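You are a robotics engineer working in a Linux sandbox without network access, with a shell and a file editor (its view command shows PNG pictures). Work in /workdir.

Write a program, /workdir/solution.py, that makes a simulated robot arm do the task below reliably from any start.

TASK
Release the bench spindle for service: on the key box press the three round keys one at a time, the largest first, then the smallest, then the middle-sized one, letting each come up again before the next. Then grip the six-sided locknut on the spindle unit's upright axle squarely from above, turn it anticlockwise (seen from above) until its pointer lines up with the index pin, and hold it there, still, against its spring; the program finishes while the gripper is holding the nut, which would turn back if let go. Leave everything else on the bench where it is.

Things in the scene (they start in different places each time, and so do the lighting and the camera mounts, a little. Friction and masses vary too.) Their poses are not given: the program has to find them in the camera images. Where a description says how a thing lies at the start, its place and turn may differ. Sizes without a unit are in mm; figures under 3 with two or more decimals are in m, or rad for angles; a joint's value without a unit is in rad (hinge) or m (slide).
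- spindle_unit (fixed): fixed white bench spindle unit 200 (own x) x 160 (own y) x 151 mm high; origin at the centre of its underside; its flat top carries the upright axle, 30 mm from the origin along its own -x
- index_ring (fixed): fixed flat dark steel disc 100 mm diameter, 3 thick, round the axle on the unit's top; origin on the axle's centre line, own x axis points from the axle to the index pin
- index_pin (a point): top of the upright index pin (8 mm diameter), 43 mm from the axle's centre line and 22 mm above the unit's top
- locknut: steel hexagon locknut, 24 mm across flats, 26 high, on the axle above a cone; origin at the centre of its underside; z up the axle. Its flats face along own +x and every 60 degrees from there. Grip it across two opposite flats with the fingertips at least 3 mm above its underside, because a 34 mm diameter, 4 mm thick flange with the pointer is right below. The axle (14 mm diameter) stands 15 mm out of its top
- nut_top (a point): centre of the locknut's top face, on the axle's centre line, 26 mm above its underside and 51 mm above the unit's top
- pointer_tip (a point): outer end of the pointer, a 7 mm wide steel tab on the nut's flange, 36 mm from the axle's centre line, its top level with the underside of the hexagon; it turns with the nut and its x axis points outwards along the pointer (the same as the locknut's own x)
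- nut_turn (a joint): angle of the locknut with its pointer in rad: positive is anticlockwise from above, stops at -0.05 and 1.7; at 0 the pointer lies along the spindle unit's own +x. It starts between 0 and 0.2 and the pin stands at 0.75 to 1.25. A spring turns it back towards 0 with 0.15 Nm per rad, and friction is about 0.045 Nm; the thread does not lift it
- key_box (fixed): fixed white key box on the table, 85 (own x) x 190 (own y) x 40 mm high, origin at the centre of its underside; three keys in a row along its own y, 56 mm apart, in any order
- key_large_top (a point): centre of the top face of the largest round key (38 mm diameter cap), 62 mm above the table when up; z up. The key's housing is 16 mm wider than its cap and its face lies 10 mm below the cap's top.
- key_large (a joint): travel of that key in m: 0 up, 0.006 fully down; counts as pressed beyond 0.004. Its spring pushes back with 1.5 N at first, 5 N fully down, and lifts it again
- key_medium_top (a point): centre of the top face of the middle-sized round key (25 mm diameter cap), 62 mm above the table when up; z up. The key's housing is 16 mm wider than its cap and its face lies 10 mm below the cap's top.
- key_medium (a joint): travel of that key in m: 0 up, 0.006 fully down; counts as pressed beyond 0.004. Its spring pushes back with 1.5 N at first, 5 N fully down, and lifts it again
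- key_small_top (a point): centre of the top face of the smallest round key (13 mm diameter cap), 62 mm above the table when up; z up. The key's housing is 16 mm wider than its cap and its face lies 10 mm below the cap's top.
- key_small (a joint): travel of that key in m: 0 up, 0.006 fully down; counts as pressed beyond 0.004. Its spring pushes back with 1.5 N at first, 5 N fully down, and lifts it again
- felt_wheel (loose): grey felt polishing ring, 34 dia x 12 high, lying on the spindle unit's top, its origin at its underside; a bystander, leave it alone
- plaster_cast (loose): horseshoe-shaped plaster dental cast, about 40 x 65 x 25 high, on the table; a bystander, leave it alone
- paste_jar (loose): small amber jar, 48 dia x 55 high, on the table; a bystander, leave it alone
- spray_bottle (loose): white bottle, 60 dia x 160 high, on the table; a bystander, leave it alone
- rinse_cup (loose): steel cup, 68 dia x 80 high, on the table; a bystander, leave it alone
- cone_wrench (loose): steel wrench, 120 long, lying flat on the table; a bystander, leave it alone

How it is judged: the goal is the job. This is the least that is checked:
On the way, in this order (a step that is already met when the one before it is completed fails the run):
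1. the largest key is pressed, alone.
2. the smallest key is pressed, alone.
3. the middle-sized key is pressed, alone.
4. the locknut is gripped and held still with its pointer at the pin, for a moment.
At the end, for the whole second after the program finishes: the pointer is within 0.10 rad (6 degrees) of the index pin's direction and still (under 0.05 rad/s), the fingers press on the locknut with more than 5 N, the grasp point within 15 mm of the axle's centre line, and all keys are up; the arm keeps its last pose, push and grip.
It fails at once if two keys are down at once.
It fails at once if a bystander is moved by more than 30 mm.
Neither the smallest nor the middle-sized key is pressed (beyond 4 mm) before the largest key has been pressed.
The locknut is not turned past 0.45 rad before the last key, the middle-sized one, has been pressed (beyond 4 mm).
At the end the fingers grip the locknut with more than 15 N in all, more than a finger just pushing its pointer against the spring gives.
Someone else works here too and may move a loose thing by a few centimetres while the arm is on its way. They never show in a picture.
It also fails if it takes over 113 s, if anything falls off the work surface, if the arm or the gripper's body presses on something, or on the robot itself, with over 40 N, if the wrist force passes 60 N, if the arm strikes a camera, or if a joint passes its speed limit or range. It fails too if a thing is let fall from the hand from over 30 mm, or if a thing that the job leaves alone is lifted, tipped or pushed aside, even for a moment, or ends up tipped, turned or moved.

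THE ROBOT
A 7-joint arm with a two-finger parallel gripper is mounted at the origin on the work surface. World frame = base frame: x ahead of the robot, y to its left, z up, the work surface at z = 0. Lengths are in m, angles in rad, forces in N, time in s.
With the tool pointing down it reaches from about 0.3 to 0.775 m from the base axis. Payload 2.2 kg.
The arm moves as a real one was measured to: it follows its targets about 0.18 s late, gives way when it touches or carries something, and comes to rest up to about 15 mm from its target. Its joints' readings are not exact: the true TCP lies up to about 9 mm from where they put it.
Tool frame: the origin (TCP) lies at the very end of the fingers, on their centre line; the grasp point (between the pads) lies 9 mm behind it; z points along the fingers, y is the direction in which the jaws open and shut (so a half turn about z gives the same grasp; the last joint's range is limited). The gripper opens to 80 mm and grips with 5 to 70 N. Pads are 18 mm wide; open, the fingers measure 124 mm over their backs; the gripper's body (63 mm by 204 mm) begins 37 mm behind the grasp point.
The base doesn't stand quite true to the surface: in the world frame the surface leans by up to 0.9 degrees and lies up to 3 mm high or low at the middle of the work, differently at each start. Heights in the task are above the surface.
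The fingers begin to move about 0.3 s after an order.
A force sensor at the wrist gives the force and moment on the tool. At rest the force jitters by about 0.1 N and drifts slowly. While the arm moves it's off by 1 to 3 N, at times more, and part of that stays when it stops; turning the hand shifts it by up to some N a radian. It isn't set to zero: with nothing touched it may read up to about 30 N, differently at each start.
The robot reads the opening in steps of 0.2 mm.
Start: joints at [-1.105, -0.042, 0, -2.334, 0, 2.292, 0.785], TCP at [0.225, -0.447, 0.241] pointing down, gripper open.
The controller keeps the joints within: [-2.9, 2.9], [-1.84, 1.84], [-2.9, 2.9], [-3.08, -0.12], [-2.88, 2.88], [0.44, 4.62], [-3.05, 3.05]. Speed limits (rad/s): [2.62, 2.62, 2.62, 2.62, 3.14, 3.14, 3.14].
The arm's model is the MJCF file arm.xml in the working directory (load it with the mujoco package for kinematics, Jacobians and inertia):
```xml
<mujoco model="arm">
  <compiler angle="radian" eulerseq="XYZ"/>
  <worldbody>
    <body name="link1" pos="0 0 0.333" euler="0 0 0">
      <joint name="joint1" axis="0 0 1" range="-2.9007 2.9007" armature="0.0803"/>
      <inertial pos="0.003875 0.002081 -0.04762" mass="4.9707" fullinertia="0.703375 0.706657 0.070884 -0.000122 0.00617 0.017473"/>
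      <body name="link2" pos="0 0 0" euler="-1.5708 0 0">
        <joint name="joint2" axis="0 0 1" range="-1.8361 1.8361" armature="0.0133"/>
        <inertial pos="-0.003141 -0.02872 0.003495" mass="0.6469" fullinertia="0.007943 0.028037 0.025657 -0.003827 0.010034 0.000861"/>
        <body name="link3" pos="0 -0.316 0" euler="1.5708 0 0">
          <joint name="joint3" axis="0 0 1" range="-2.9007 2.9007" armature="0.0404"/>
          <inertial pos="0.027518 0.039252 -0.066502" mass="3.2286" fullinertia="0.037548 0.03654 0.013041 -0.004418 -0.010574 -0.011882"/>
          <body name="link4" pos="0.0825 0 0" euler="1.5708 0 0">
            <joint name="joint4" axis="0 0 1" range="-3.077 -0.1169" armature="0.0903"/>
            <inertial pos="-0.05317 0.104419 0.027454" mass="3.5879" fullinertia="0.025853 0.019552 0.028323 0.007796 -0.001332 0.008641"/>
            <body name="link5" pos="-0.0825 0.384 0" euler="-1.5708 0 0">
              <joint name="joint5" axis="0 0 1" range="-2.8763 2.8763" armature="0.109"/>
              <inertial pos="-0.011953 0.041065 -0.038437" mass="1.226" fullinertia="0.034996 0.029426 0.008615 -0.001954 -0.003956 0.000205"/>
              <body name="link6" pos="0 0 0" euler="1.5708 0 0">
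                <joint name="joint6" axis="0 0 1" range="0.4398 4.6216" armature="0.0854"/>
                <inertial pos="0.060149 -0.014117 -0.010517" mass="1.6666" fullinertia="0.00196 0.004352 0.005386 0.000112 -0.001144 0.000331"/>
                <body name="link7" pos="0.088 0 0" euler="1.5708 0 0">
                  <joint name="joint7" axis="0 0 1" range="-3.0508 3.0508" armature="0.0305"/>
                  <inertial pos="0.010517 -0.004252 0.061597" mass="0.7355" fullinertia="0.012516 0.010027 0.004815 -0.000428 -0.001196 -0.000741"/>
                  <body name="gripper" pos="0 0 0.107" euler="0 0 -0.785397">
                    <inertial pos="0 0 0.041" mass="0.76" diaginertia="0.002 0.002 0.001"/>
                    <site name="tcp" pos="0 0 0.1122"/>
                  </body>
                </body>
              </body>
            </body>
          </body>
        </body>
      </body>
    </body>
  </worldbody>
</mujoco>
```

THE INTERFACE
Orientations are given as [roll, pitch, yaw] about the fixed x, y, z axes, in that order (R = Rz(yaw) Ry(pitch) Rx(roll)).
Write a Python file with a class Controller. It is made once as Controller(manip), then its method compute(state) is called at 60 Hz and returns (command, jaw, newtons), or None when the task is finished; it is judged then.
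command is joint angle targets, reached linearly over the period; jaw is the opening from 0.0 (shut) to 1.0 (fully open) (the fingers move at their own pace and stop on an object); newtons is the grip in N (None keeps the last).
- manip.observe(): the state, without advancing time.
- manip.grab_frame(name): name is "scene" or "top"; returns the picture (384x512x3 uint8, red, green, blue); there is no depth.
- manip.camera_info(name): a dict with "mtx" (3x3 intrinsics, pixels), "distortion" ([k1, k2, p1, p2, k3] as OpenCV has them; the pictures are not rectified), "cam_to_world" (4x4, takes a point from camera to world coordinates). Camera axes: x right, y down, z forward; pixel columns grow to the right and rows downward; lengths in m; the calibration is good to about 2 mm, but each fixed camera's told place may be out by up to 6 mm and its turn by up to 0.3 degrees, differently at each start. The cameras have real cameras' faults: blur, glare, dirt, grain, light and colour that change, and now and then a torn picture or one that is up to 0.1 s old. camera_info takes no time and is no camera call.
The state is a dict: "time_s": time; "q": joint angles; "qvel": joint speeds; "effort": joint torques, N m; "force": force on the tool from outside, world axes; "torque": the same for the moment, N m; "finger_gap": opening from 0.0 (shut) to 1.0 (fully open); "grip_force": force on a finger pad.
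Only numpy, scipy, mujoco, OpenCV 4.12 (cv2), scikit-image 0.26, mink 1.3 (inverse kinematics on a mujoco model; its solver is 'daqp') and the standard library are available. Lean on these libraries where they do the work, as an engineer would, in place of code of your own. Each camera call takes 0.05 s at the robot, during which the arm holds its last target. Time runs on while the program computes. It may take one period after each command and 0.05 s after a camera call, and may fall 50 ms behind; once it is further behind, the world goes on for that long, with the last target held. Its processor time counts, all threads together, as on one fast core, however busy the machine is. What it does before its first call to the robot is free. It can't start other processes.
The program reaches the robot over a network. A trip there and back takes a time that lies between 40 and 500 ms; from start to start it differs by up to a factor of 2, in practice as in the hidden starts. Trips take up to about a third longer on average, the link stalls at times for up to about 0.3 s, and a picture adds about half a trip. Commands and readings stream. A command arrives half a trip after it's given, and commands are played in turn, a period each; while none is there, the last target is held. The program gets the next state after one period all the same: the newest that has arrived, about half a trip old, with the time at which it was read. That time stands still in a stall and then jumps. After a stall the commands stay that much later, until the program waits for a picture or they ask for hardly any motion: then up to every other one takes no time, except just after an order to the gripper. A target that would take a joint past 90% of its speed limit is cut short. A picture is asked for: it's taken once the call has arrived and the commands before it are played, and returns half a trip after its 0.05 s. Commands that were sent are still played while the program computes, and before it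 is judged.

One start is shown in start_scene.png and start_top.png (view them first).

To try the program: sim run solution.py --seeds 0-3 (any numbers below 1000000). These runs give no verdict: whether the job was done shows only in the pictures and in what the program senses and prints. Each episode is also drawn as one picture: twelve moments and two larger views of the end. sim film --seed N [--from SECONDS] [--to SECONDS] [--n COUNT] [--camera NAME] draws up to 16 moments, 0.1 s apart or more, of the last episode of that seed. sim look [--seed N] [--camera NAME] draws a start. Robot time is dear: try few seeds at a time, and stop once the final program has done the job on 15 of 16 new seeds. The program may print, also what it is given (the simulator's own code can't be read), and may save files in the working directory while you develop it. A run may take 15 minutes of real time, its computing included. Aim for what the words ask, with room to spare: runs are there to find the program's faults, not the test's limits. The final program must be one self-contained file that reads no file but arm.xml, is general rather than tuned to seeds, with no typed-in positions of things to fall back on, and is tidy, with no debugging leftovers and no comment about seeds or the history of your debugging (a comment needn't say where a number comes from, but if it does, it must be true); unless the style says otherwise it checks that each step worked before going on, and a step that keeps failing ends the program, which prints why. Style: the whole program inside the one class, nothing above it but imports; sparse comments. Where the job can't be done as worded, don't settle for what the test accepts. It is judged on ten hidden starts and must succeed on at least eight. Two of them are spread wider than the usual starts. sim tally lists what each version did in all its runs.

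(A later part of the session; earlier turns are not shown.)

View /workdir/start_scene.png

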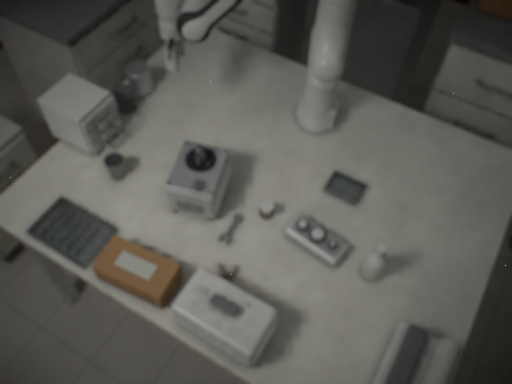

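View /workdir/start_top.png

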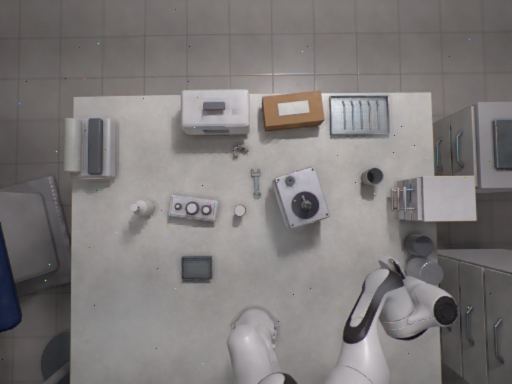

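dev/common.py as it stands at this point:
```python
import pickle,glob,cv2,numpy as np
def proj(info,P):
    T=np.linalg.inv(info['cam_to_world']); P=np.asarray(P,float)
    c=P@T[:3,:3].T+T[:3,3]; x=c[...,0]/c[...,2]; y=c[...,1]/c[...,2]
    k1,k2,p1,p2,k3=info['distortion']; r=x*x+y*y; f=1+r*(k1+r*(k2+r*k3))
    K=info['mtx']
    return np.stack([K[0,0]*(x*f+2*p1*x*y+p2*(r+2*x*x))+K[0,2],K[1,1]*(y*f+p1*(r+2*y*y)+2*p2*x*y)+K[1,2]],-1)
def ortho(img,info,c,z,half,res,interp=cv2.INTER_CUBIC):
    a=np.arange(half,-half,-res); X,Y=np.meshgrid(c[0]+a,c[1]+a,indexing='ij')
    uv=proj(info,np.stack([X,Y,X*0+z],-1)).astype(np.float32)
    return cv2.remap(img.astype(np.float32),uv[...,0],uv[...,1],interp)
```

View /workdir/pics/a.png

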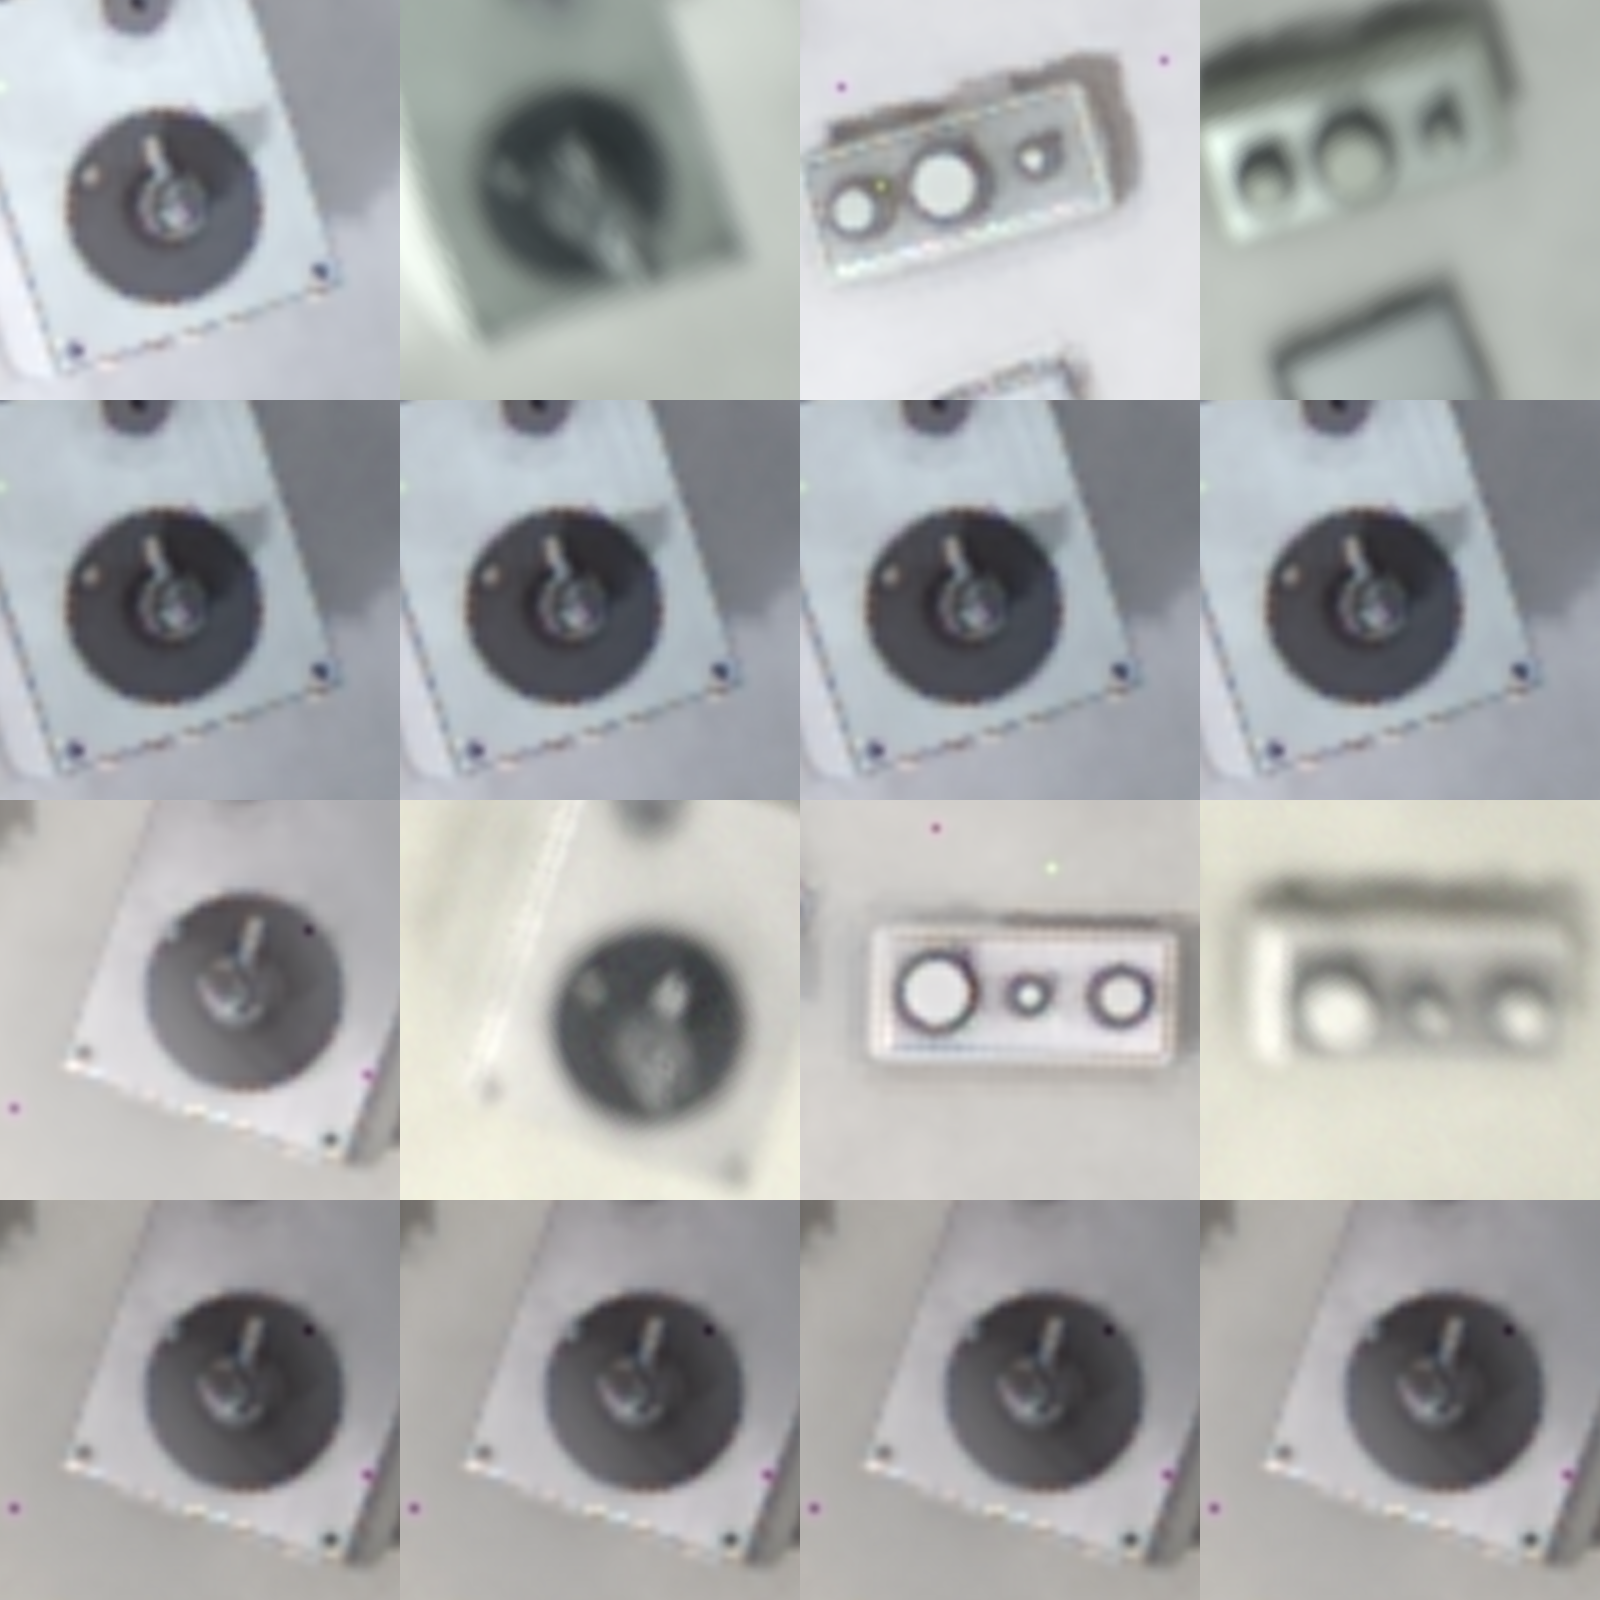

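```bash
cd /workdir; mkdir -p looks; time for s in $(seq 100 147); do for c in top scene; do p=$(sim look --seed $s --camera $c | sed -n 's/picture: //p'); mv $p looks/${c}_$s.png; done; done
python3 - <<'E'
import cv2,numpy as np
for k in range(2):
  ims=[cv2.imread(f'looks/top_{s}.png')[100:310,80:440] for s in range(100+24*k,124+24*k)]
  cv2.imwrite(f'pics/a{k}.png',np.vstack([np.hstack(ims[i:i+4]) for i in range(0,24,4)]))
E
```

View /workdir/pics/a0.png

View /workdir/pics/a1.png

```text

real	1m52.868s
user	0m2.490s
sys	0m0.551s
```

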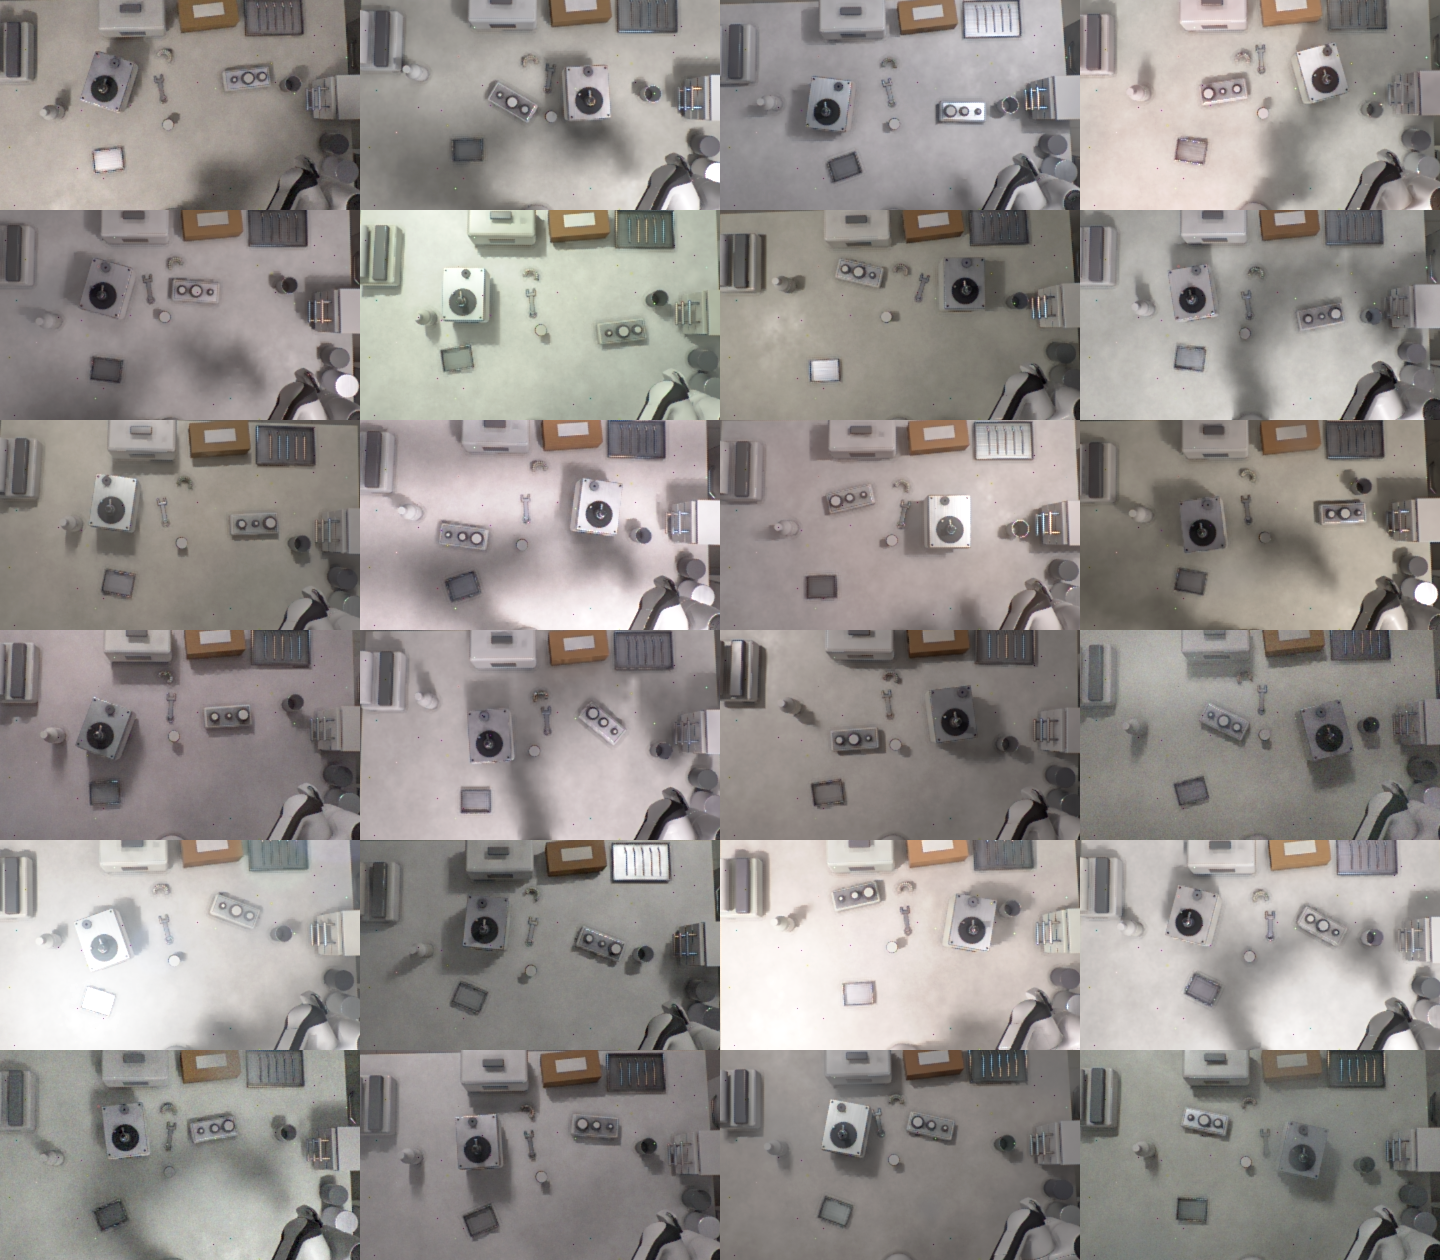

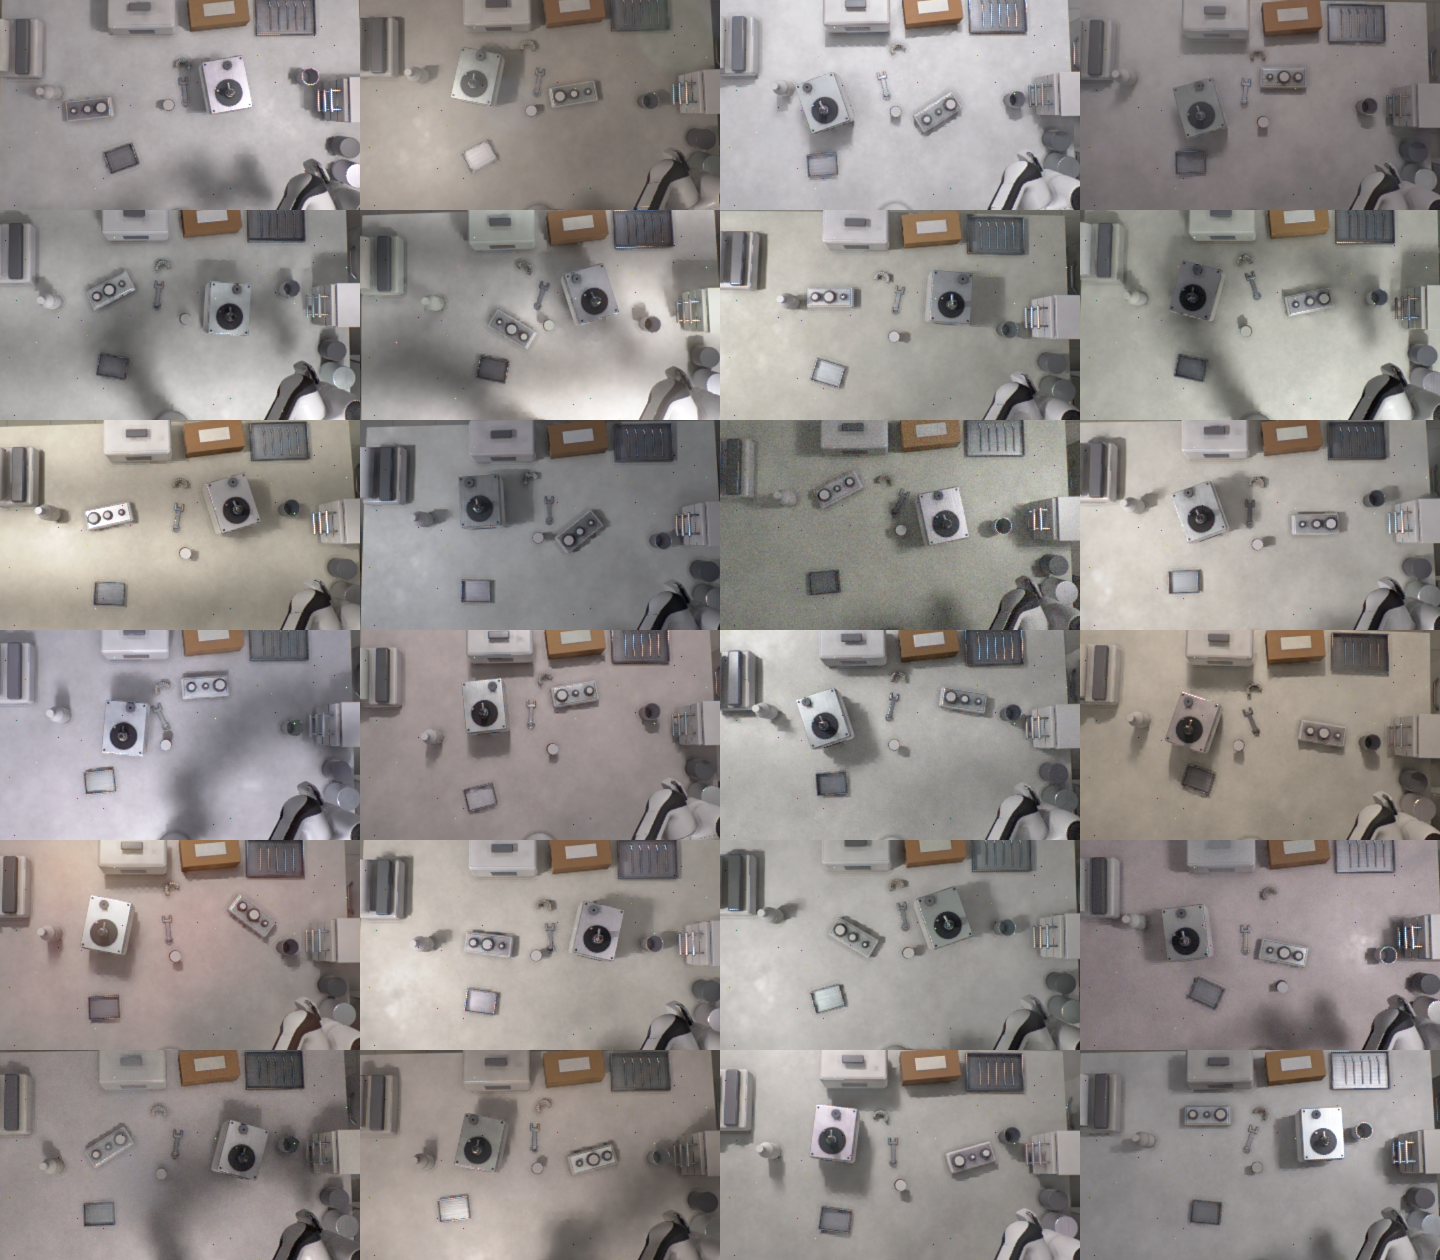

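```bash
cd /workdir; cat > dev/vis.py <<'E'
import itertools

import cv2
import mujoco
import numpy as np
from scipy import ndimage, optimize, special
from scipy.spatial.transform import Rotation


class Controller:
    UNIT_TOP = 0.151
    RING_TOP = 0.154
    RING_RADIUS = 0.050
    KEY_TOP = 0.062
    KEY_PITCH = 0.056
    KEY_RADIUS = {"large": 0.019, "small": 0.0065, "medium": 0.0125}

    # ---- vision ----

    @staticmethod
    def project(cam, xy, z):
        xy = np.asarray(xy, float)
        pose, mtx = np.asarray(cam["cam_to_world"]), np.asarray(cam["mtx"])
        points = np.concatenate([xy, np.full(xy.shape[:-1] + (1,), z)], -1)
        local = (points - pose[:3, 3]) @ pose[:3, :3]
        x, y = local[..., 0] / local[..., 2], local[..., 1] / local[..., 2]
        k1, k2, p1, p2, k3 = cam["distortion"]
        r2 = x * x + y * y
        radial = 1 + r2 * (k1 + r2 * (k2 + r2 * k3))
        u = x * radial + 2 * p1 * x * y + p2 * (r2 + 2 * x * x)
        v = y * radial + 2 * p2 * x * y + p1 * (r2 + 2 * y * y)
        return np.stack([mtx[0, 0] * u + mtx[0, 2], mtx[1, 1] * v + mtx[1, 2]], -1)

    def sample(self, cam, xy, z):
        """Brightness at a 2-D array of points on the level plane at height z."""
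        uv = self.project(cam, xy, z).astype(np.float32)
        values = cv2.remap(cam["grey"], uv, None, cv2.INTER_CUBIC, borderMode=cv2.BORDER_REPLICATE)
        return np.maximum(values, 1.0)

    @staticmethod
    def heading(angle):
        return np.stack([np.cos(angle), np.sin(angle)], -1)

    @staticmethod
    def grid(centre, half_x, half_y, step):
        nx, ny = round(half_x / step), round(half_y / step)
        return np.moveaxis(np.mgrid[-nx:nx + 1, -ny:ny + 1], 0, -1) * step + centre

    @staticmethod
    def merge(frames):
        """One grey picture from several, without tears and stuck pixels."""
        stack = np.array(frames, np.float32)
        level = stack.mean((1, 2), keepdims=True)
        stack = np.sort(stack * (level.mean(0) / np.maximum(level, 1)), 0)
        trim = (len(stack) + 1) // 4
        picture = stack[trim:len(stack) - trim].mean(0)
        around = np.ones((3, 3), np.uint8)
        around[1, 1] = 0
        excess = np.maximum(picture - cv2.dilate(picture, around), cv2.erode(picture, around) - picture)
        stuck = (excess.max(2) > 45) | ((picture.min(2) < 6) & (excess.max(2) > 12))
        picture[stuck] = cv2.medianBlur(picture, 3)[stuck]
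        return cv2.cvtColor(picture, cv2.COLOR_RGB2GRAY)

    def find_ring(self, cam, near=None):
        step = 0.004
        xy = self.grid((0.45, 0), 0.36, 0.62, step) if near is None else self.grid(near, 0.1, 0.1, step)
        flat = np.log(self.sample(cam, xy, self.RING_TOP) + 10)
        offsets = self.grid((0, 0), 0.068, 0.068, step)
        radius = np.linalg.norm(offsets, axis=2)
        sector = np.floor(np.arctan2(offsets[..., 1], offsets[..., 0]) * 6 / np.pi) % 12
        contrast = []
        for k in range(12):
            inner = (sector == k) & (radius > 0.034) & (radius < 0.048)
            outer = (sector == k) & (radius > 0.052) & (radius < 0.064)
            contrast.append(cv2.filter2D(flat, -1, outer / outer.sum() - inner / inner.sum()))
        score = np.sort(contrast, 0)[1:6].mean(0)
        if score.max() < 0.15:
            return None
        centre = xy[np.unravel_index(score.argmax(), score.shape)]
        rays = self.heading(np.linspace(0, 2 * np.pi, 120, endpoint=False))
        radii = np.arange(0.040, 0.060, 0.00025)
        for _ in range(2):
            polar = self.sample(cam, centre + rays[:, None] * radii[:, None], self.RING_TOP)
            slope = ndimage.gaussian_filter1d(polar, 8, axis=1, order=1, mode="nearest")
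            edge = centre + rays * radii[slope.argmax(1), None]
            fit = optimize.least_squares(lambda p: np.linalg.norm(edge - p[:2], axis=1) - p[2],
                                         [*centre, self.RING_RADIUS], loss="cauchy", f_scale=0.0006)
            centre = fit.x[:2]
        self.dbg = score.max(), fit.x[2]
        return centre if abs(fit.x[2] - self.RING_RADIUS) < 0.004 else None

    def find_keys(self, cam):
        step = 0.002
        xy = self.grid((0.45, 0), 0.36, 0.62, step)
        flat = np.log(self.sample(cam, xy, self.KEY_TOP - 0.003) + 10)
        flat -= flat.mean()
        match = {}
        for name, cap in self.KEY_RADIUS.items():
            radius = np.linalg.norm(self.grid((0, 0), cap + 0.014, cap + 0.014, step), axis=2)
            window = (radius < cap + 0.014) / np.sum(radius < cap + 0.014)
            model = special.ndtr((radius - cap - 0.008) / 0.0025) - special.ndtr((radius - cap) / 0.0025)
            model -= np.sum(model * window)
            model /= np.sqrt(np.sum(model ** 2 * window))
            spread = cv2.filter2D(flat ** 2, -1, window) - cv2.filter2D(flat, -1, window) ** 2
            match[name] = cv2.filter2D(flat, -1, model * window) / np.sqrt(np.abs(spread) + 0.03 ** 2)

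        def layout(pose, order):
            row = self.KEY_PITCH * self.heading(pose[..., 2])
            return {name: pose[..., :2] + (k - order.index("large")) * row for k, name in enumerate(order)}

        def score(pose, order):
            return sum(ndimage.map_coordinates(match[name], np.atleast_2d((at - xy[0, 0]) / step).T, order=1)
                       for name, at in layout(pose, order).items()) / 3

        peaks = np.where(match["large"] == cv2.dilate(match["large"], np.ones((7, 7))), match["large"], -1)
        places = xy.reshape(-1, 2)[np.argpartition(-peaks.ravel(), 20)[:20]]
        poses = np.array([[*at, turn] for at in places for turn in np.arange(0, np.pi, 0.015)])
        order = max(itertools.permutations(match), key=lambda order: score(poses, order).max())
        pose = poses[score(poses, order).argmax()]
        scale = np.array([step, step, 0.02])
        fit = optimize.minimize(lambda d: -score(pose + d * scale, order)[0], np.zeros(3), method="Nelder-Mead",
                                options={"initial_simplex": np.eye(4, 3), "xatol": 0.05})
        self.dbg = sorted(score(poses, o).max() for o in itertools.permutations(match))[::-1][:3], -fit.fun
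        return layout(pose + fit.x * scale, order) if -fit.fun > 0.45 else None
E
cat > dev/t1.py <<'E'
from common import *
from vis import Controller
import time
C=Controller()
info=pickle.load(open(sorted(glob.glob('data/g_*.pkl'))[0],'rb'))['info']
A=[];B=[];S=[]
for s in range(100,148):
    im=cv2.imread(f'looks/top_{s}.png')[...,::-1]
    cam=dict(info['top'],grey=C.merge([im]))
    t=time.process_time()
    r=C.find_ring(cam); d1=C.dbg; k=C.find_keys(cam); d2=C.dbg; t=time.process_time()-t
    im2=cv2.imread(f'looks/scene_{s}.png')[...,::-1]
    cam2=dict(info['scene'],grey=C.merge([im2])); r2=C.find_ring(cam2)
    print(s,np.round(r,3),np.round(d1,4),np.round(d2[0],2),round(d2[1],2),np.round(C.dbg,4),round(t,2),np.round(np.mean(list(k.values()),0),2))
    o=ortho(cam['grey'],cam,r,.154,.065,.00065)[:200,:200]; A.append(255*(o/o.max()).clip(0)**.7)
    o=ortho(cam2['grey'],cam2,r if r2 is None else r2,.154,.065,.00065)[:200,:200]; S.append(255*(o/o.max()).clip(0)**.7)
    c=np.mean(list(k.values()),0); o=ortho(im,cam,c,.059,.1,.001)[:200,:200]; o=np.ascontiguousarray((255*o/o.max()).clip(0,255).astype(np.uint8))
    for n,p in k.items(): cv2.circle(o,tuple(int(v) for v in (100-(p-c)*1000)[::-1]),2,{'large':(0,0,255),'small':(0,200,0),'medium':(255,0,0)}[n],-1)
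    B.append(o)
for n,ims in (('a',A),('b',B),('c',S)): cv2.imwrite(f'pics/{n}.png',np.vstack([np.hstack(ims[i:i+8]) for i in range(0,48,8)]).astype(np.uint8))
E
python3 dev/t1.py
```

View /workdir/pics/a.png

View /workdir/pics/b.png

View /workdir/pics/c.png

```text
100 [0.554 0.26 ] [0.9446 0.0494] [0.84 0.56 0.52] 0.86 [0.661  0.0466] 0.18 [ 0.59 -0.29]
101 [ 0.501 -0.193] [0.8891 0.0506] [0.64 0.5  0.48] 0.65 [0.2972 0.0428] 0.15 [0.5  0.09]
102 [0.469 0.251] [1.0209 0.0485] [0.7  0.51 0.34] 0.71 [0.7851 0.0466] 0.17 [ 0.46 -0.27]
103 [ 0.577 -0.256] [1.0049 0.0499] [0.78 0.5  0.42] 0.79 [0.7018 0.0467] 0.15 [0.55 0.13]
104 [0.565 0.266] [1.0079 0.0502] [0.84 0.6  0.59] 0.85 [0.7462 0.0476] 0.15 [ 0.59 -0.08]
105 [0.542 0.266] [0.6276 0.0505] [0.67 0.45 0.44] 0.68 [0.6161 0.047 ] 0.13 [ 0.42 -0.34]
106 [ 0.573 -0.255] [1.1193 0.0492] [0.78 0.57 0.47] 0.78 [0.7599 0.0471] 0.14 [0.67 0.14]
107 [0.549 0.231] [1.0426 0.0487] [0.71 0.42 0.38] 0.73 [0.6497 0.0463] 0.16 [ 0.48 -0.26]
108 [0.549 0.235] [0.6837 0.0504] [0.73 0.44 0.39] 0.74 [0.7428 0.0467] 0.15 [ 0.49 -0.32]
109 [ 0.524 -0.231] [0.883  0.0493] [0.76 0.65 0.39] 0.77 [0.2151 0.0459] 0.14 [0.45 0.29]
110 [ 0.469 -0.195] [0.6381 0.0499] [0.79 0.51 0.41] 0.79 [0.5352 0.0472] 0.15 [0.6  0.18]
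111 [0.465 0.194] [1.0367 0.0491] [0.57 0.52 0.37] 0.57 [0.7311 0.0465] 0.15 [ 0.53 -0.35]
112 [0.492 0.276] [0.8786 0.0497] [0.59 0.4  0.39] 0.62 [0.6604 0.0464] 0.16 [ 0.56 -0.21]
113 [0.461 0.17 ] [0.9506 0.0488] [0.85 0.58 0.39] 0.87 [0.4762 0.0452] 0.15 [ 0.54 -0.27]
114 [ 0.532 -0.216] [0.9205 0.0506] [0.63 0.48 0.46] 0.64 [0.5599 0.0489] 0.15 [0.48 0.16]
115 [ 0.473 -0.266] [0.7749 0.0506] [0.73 0.54 0.52] 0.74 [0.639  0.0449] 0.15 [0.55 0.12]
116 [0.485 0.261] [0.2938 0.0499] [0.75 0.54 0.46] 0.76 [0.7235 0.047 ] 0.15 [ 0.62 -0.24]
117 [0.547 0.186] [0.9536 0.0499] [0.61 0.43 0.35] 0.61 [0.6773 0.0475] 0.15 [ 0.49 -0.26]
118 [ 0.538 -0.278] [0.7603 0.05  ] [0.52 0.41 0.36] 0.52 [0.6466 0.0466] 0.15 [0.69 0.16]
119 [0.577 0.243] [1.0497 0.0501] [0.8  0.59 0.58] 0.81 [0.49   0.0473] 0.15 [ 0.56 -0.27]
120 [0.556 0.183] [1.174  0.0494] [0.83 0.56 0.42] 0.84 [0.6462 0.0475] 0.15 [ 0.6  -0.16]
121 [0.513 0.212] [0.9799 0.0495] [0.62 0.49 0.35] 0.62 [0.6847 0.0466] 0.14 [ 0.6  -0.24]
122 [0.566 0.19 ] [0.8049 0.0491] [0.72 0.54 0.39] 0.78 [0.5986 0.0475] 0.15 [ 0.61 -0.14]
123 [ 0.476 -0.167] [0.3719 0.0495] [0.75 0.52 0.48] 0.75 [0.4005 0.0473] 0.15 [0.63 0.2 ]
124 [ 0.531 -0.193] [0.7962 0.0504] [0.5  0.47 0.4 ] 0.5 [0.6092 0.0467] 0.14 [0.48 0.35]
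125 [0.571 0.225] [0.4832 0.0502] [0.71 0.56 0.38] 0.71 [0.6706 0.0465] 0.16 [ 0.53 -0.15]
126 [0.475 0.259] [0.7822 0.0491] [0.8  0.54 0.41] 0.8 [0.6807 0.0483] 0.15 [ 0.46 -0.17]
127 [0.456 0.2  ] [0.5197 0.0502] [0.78 0.55 0.48] 0.79 [0.5035 0.0478] 0.15 [ 0.6  -0.12]
128 [ 0.479 -0.194] [0.9776 0.0488] [0.86 0.65 0.53] 0.87 [0.3116 0.0473] 0.15 [0.6  0.26]
129 [ 0.535 -0.214] [0.8081 0.0496] [0.71 0.52 0.47] 0.73 [0.4157 0.0474] 0.14 [0.44 0.09]
130 [ 0.523 -0.202] [0.8925 0.0486] [0.67 0.51 0.47] 0.68 [0.4663 0.0469] 0.15 [0.57 0.26]
131 [0.557 0.229] [1.0449 0.0491] [0.75 0.45 0.39] 0.77 [0.7241 0.0467] 0.14 [ 0.54 -0.22]
132 [ 0.539 -0.221] [1.0001 0.0496] [0.72 0.43 0.39] 0.77 [0.6246 0.0474] 0.15 [0.54 0.27]
133 [0.553 0.204] [0.6739 0.0489] [0.6  0.45 0.37] 0.6 [0.5327 0.0471] 0.14 [ 0.46 -0.17]
134 [ 0.49  -0.181] [0.9134 0.0493] [0.81 0.57 0.42] 0.83 [0.7901 0.0464] 0.15 [0.64 0.23]
135 [0.515 0.199] [0.9782 0.0497] [0.71 0.47 0.4 ] 0.71 [0.8144 0.0472] 0.15 [ 0.49 -0.24]
136 [0.489 0.191] [1.0939 0.0498] [0.83 0.56 0.44] 0.9 [0.6451 0.046 ] 0.14 [ 0.69 -0.12]
137 [0.572 0.186] [1.0058 0.049 ] [0.79 0.56 0.46] 0.8 [0.5915 0.0477] 0.15 [ 0.66 -0.16]
138 [0.528 0.258] [0.9303 0.049 ] [0.63 0.51 0.37] 0.65 [0.6782 0.0463] 0.16 [ 0.63 -0.28]
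139 [0.513 0.242] [0.8748 0.0491] [0.57 0.47 0.36] 0.57 [0.8304 0.046 ] 0.16 [ 0.49 -0.27]
140 [0.539 0.262] [0.6342 0.051 ] [0.71 0.56 0.5 ] 0.74 [0.8407 0.0478] 0.16 [ 0.61 -0.31]
141 [ 0.507 -0.223] [1.1058 0.0504] [0.7  0.5  0.46] 0.71 [0.7509 0.0474] 0.15 [0.5  0.19]
142 [ 0.558 -0.191] [0.9376 0.0506] [0.71 0.46 0.37] 0.72 [0.4453 0.0477] 0.2 [0.53 0.17]
143 [0.508 0.256] [1.012  0.0504] [0.81 0.57 0.49] 0.82 [0.567  0.0485] 0.15 [ 0.46 -0.11]
144 [ 0.474 -0.238] [0.9759 0.0494] [0.75 0.55 0.39] 0.76 [0.5954 0.046 ] 0.17 [0.53 0.26]
145 [0.511 0.211] [0.8347 0.0504] [0.89 0.63 0.59] 0.9 [0.738  0.0468] 0.16 [ 0.47 -0.23]
146 [0.546 0.232] [0.8972 0.0502] [0.58 0.47 0.41] 0.59 [0.6879 0.0476] 0.18 [ 0.48 -0.3 ]
147 [ 0.534 -0.247] [0.8016 0.049 ] [0.82 0.55 0.44] 0.88 [0.8183 0.0465] 0.16 [0.66 0.19]
```

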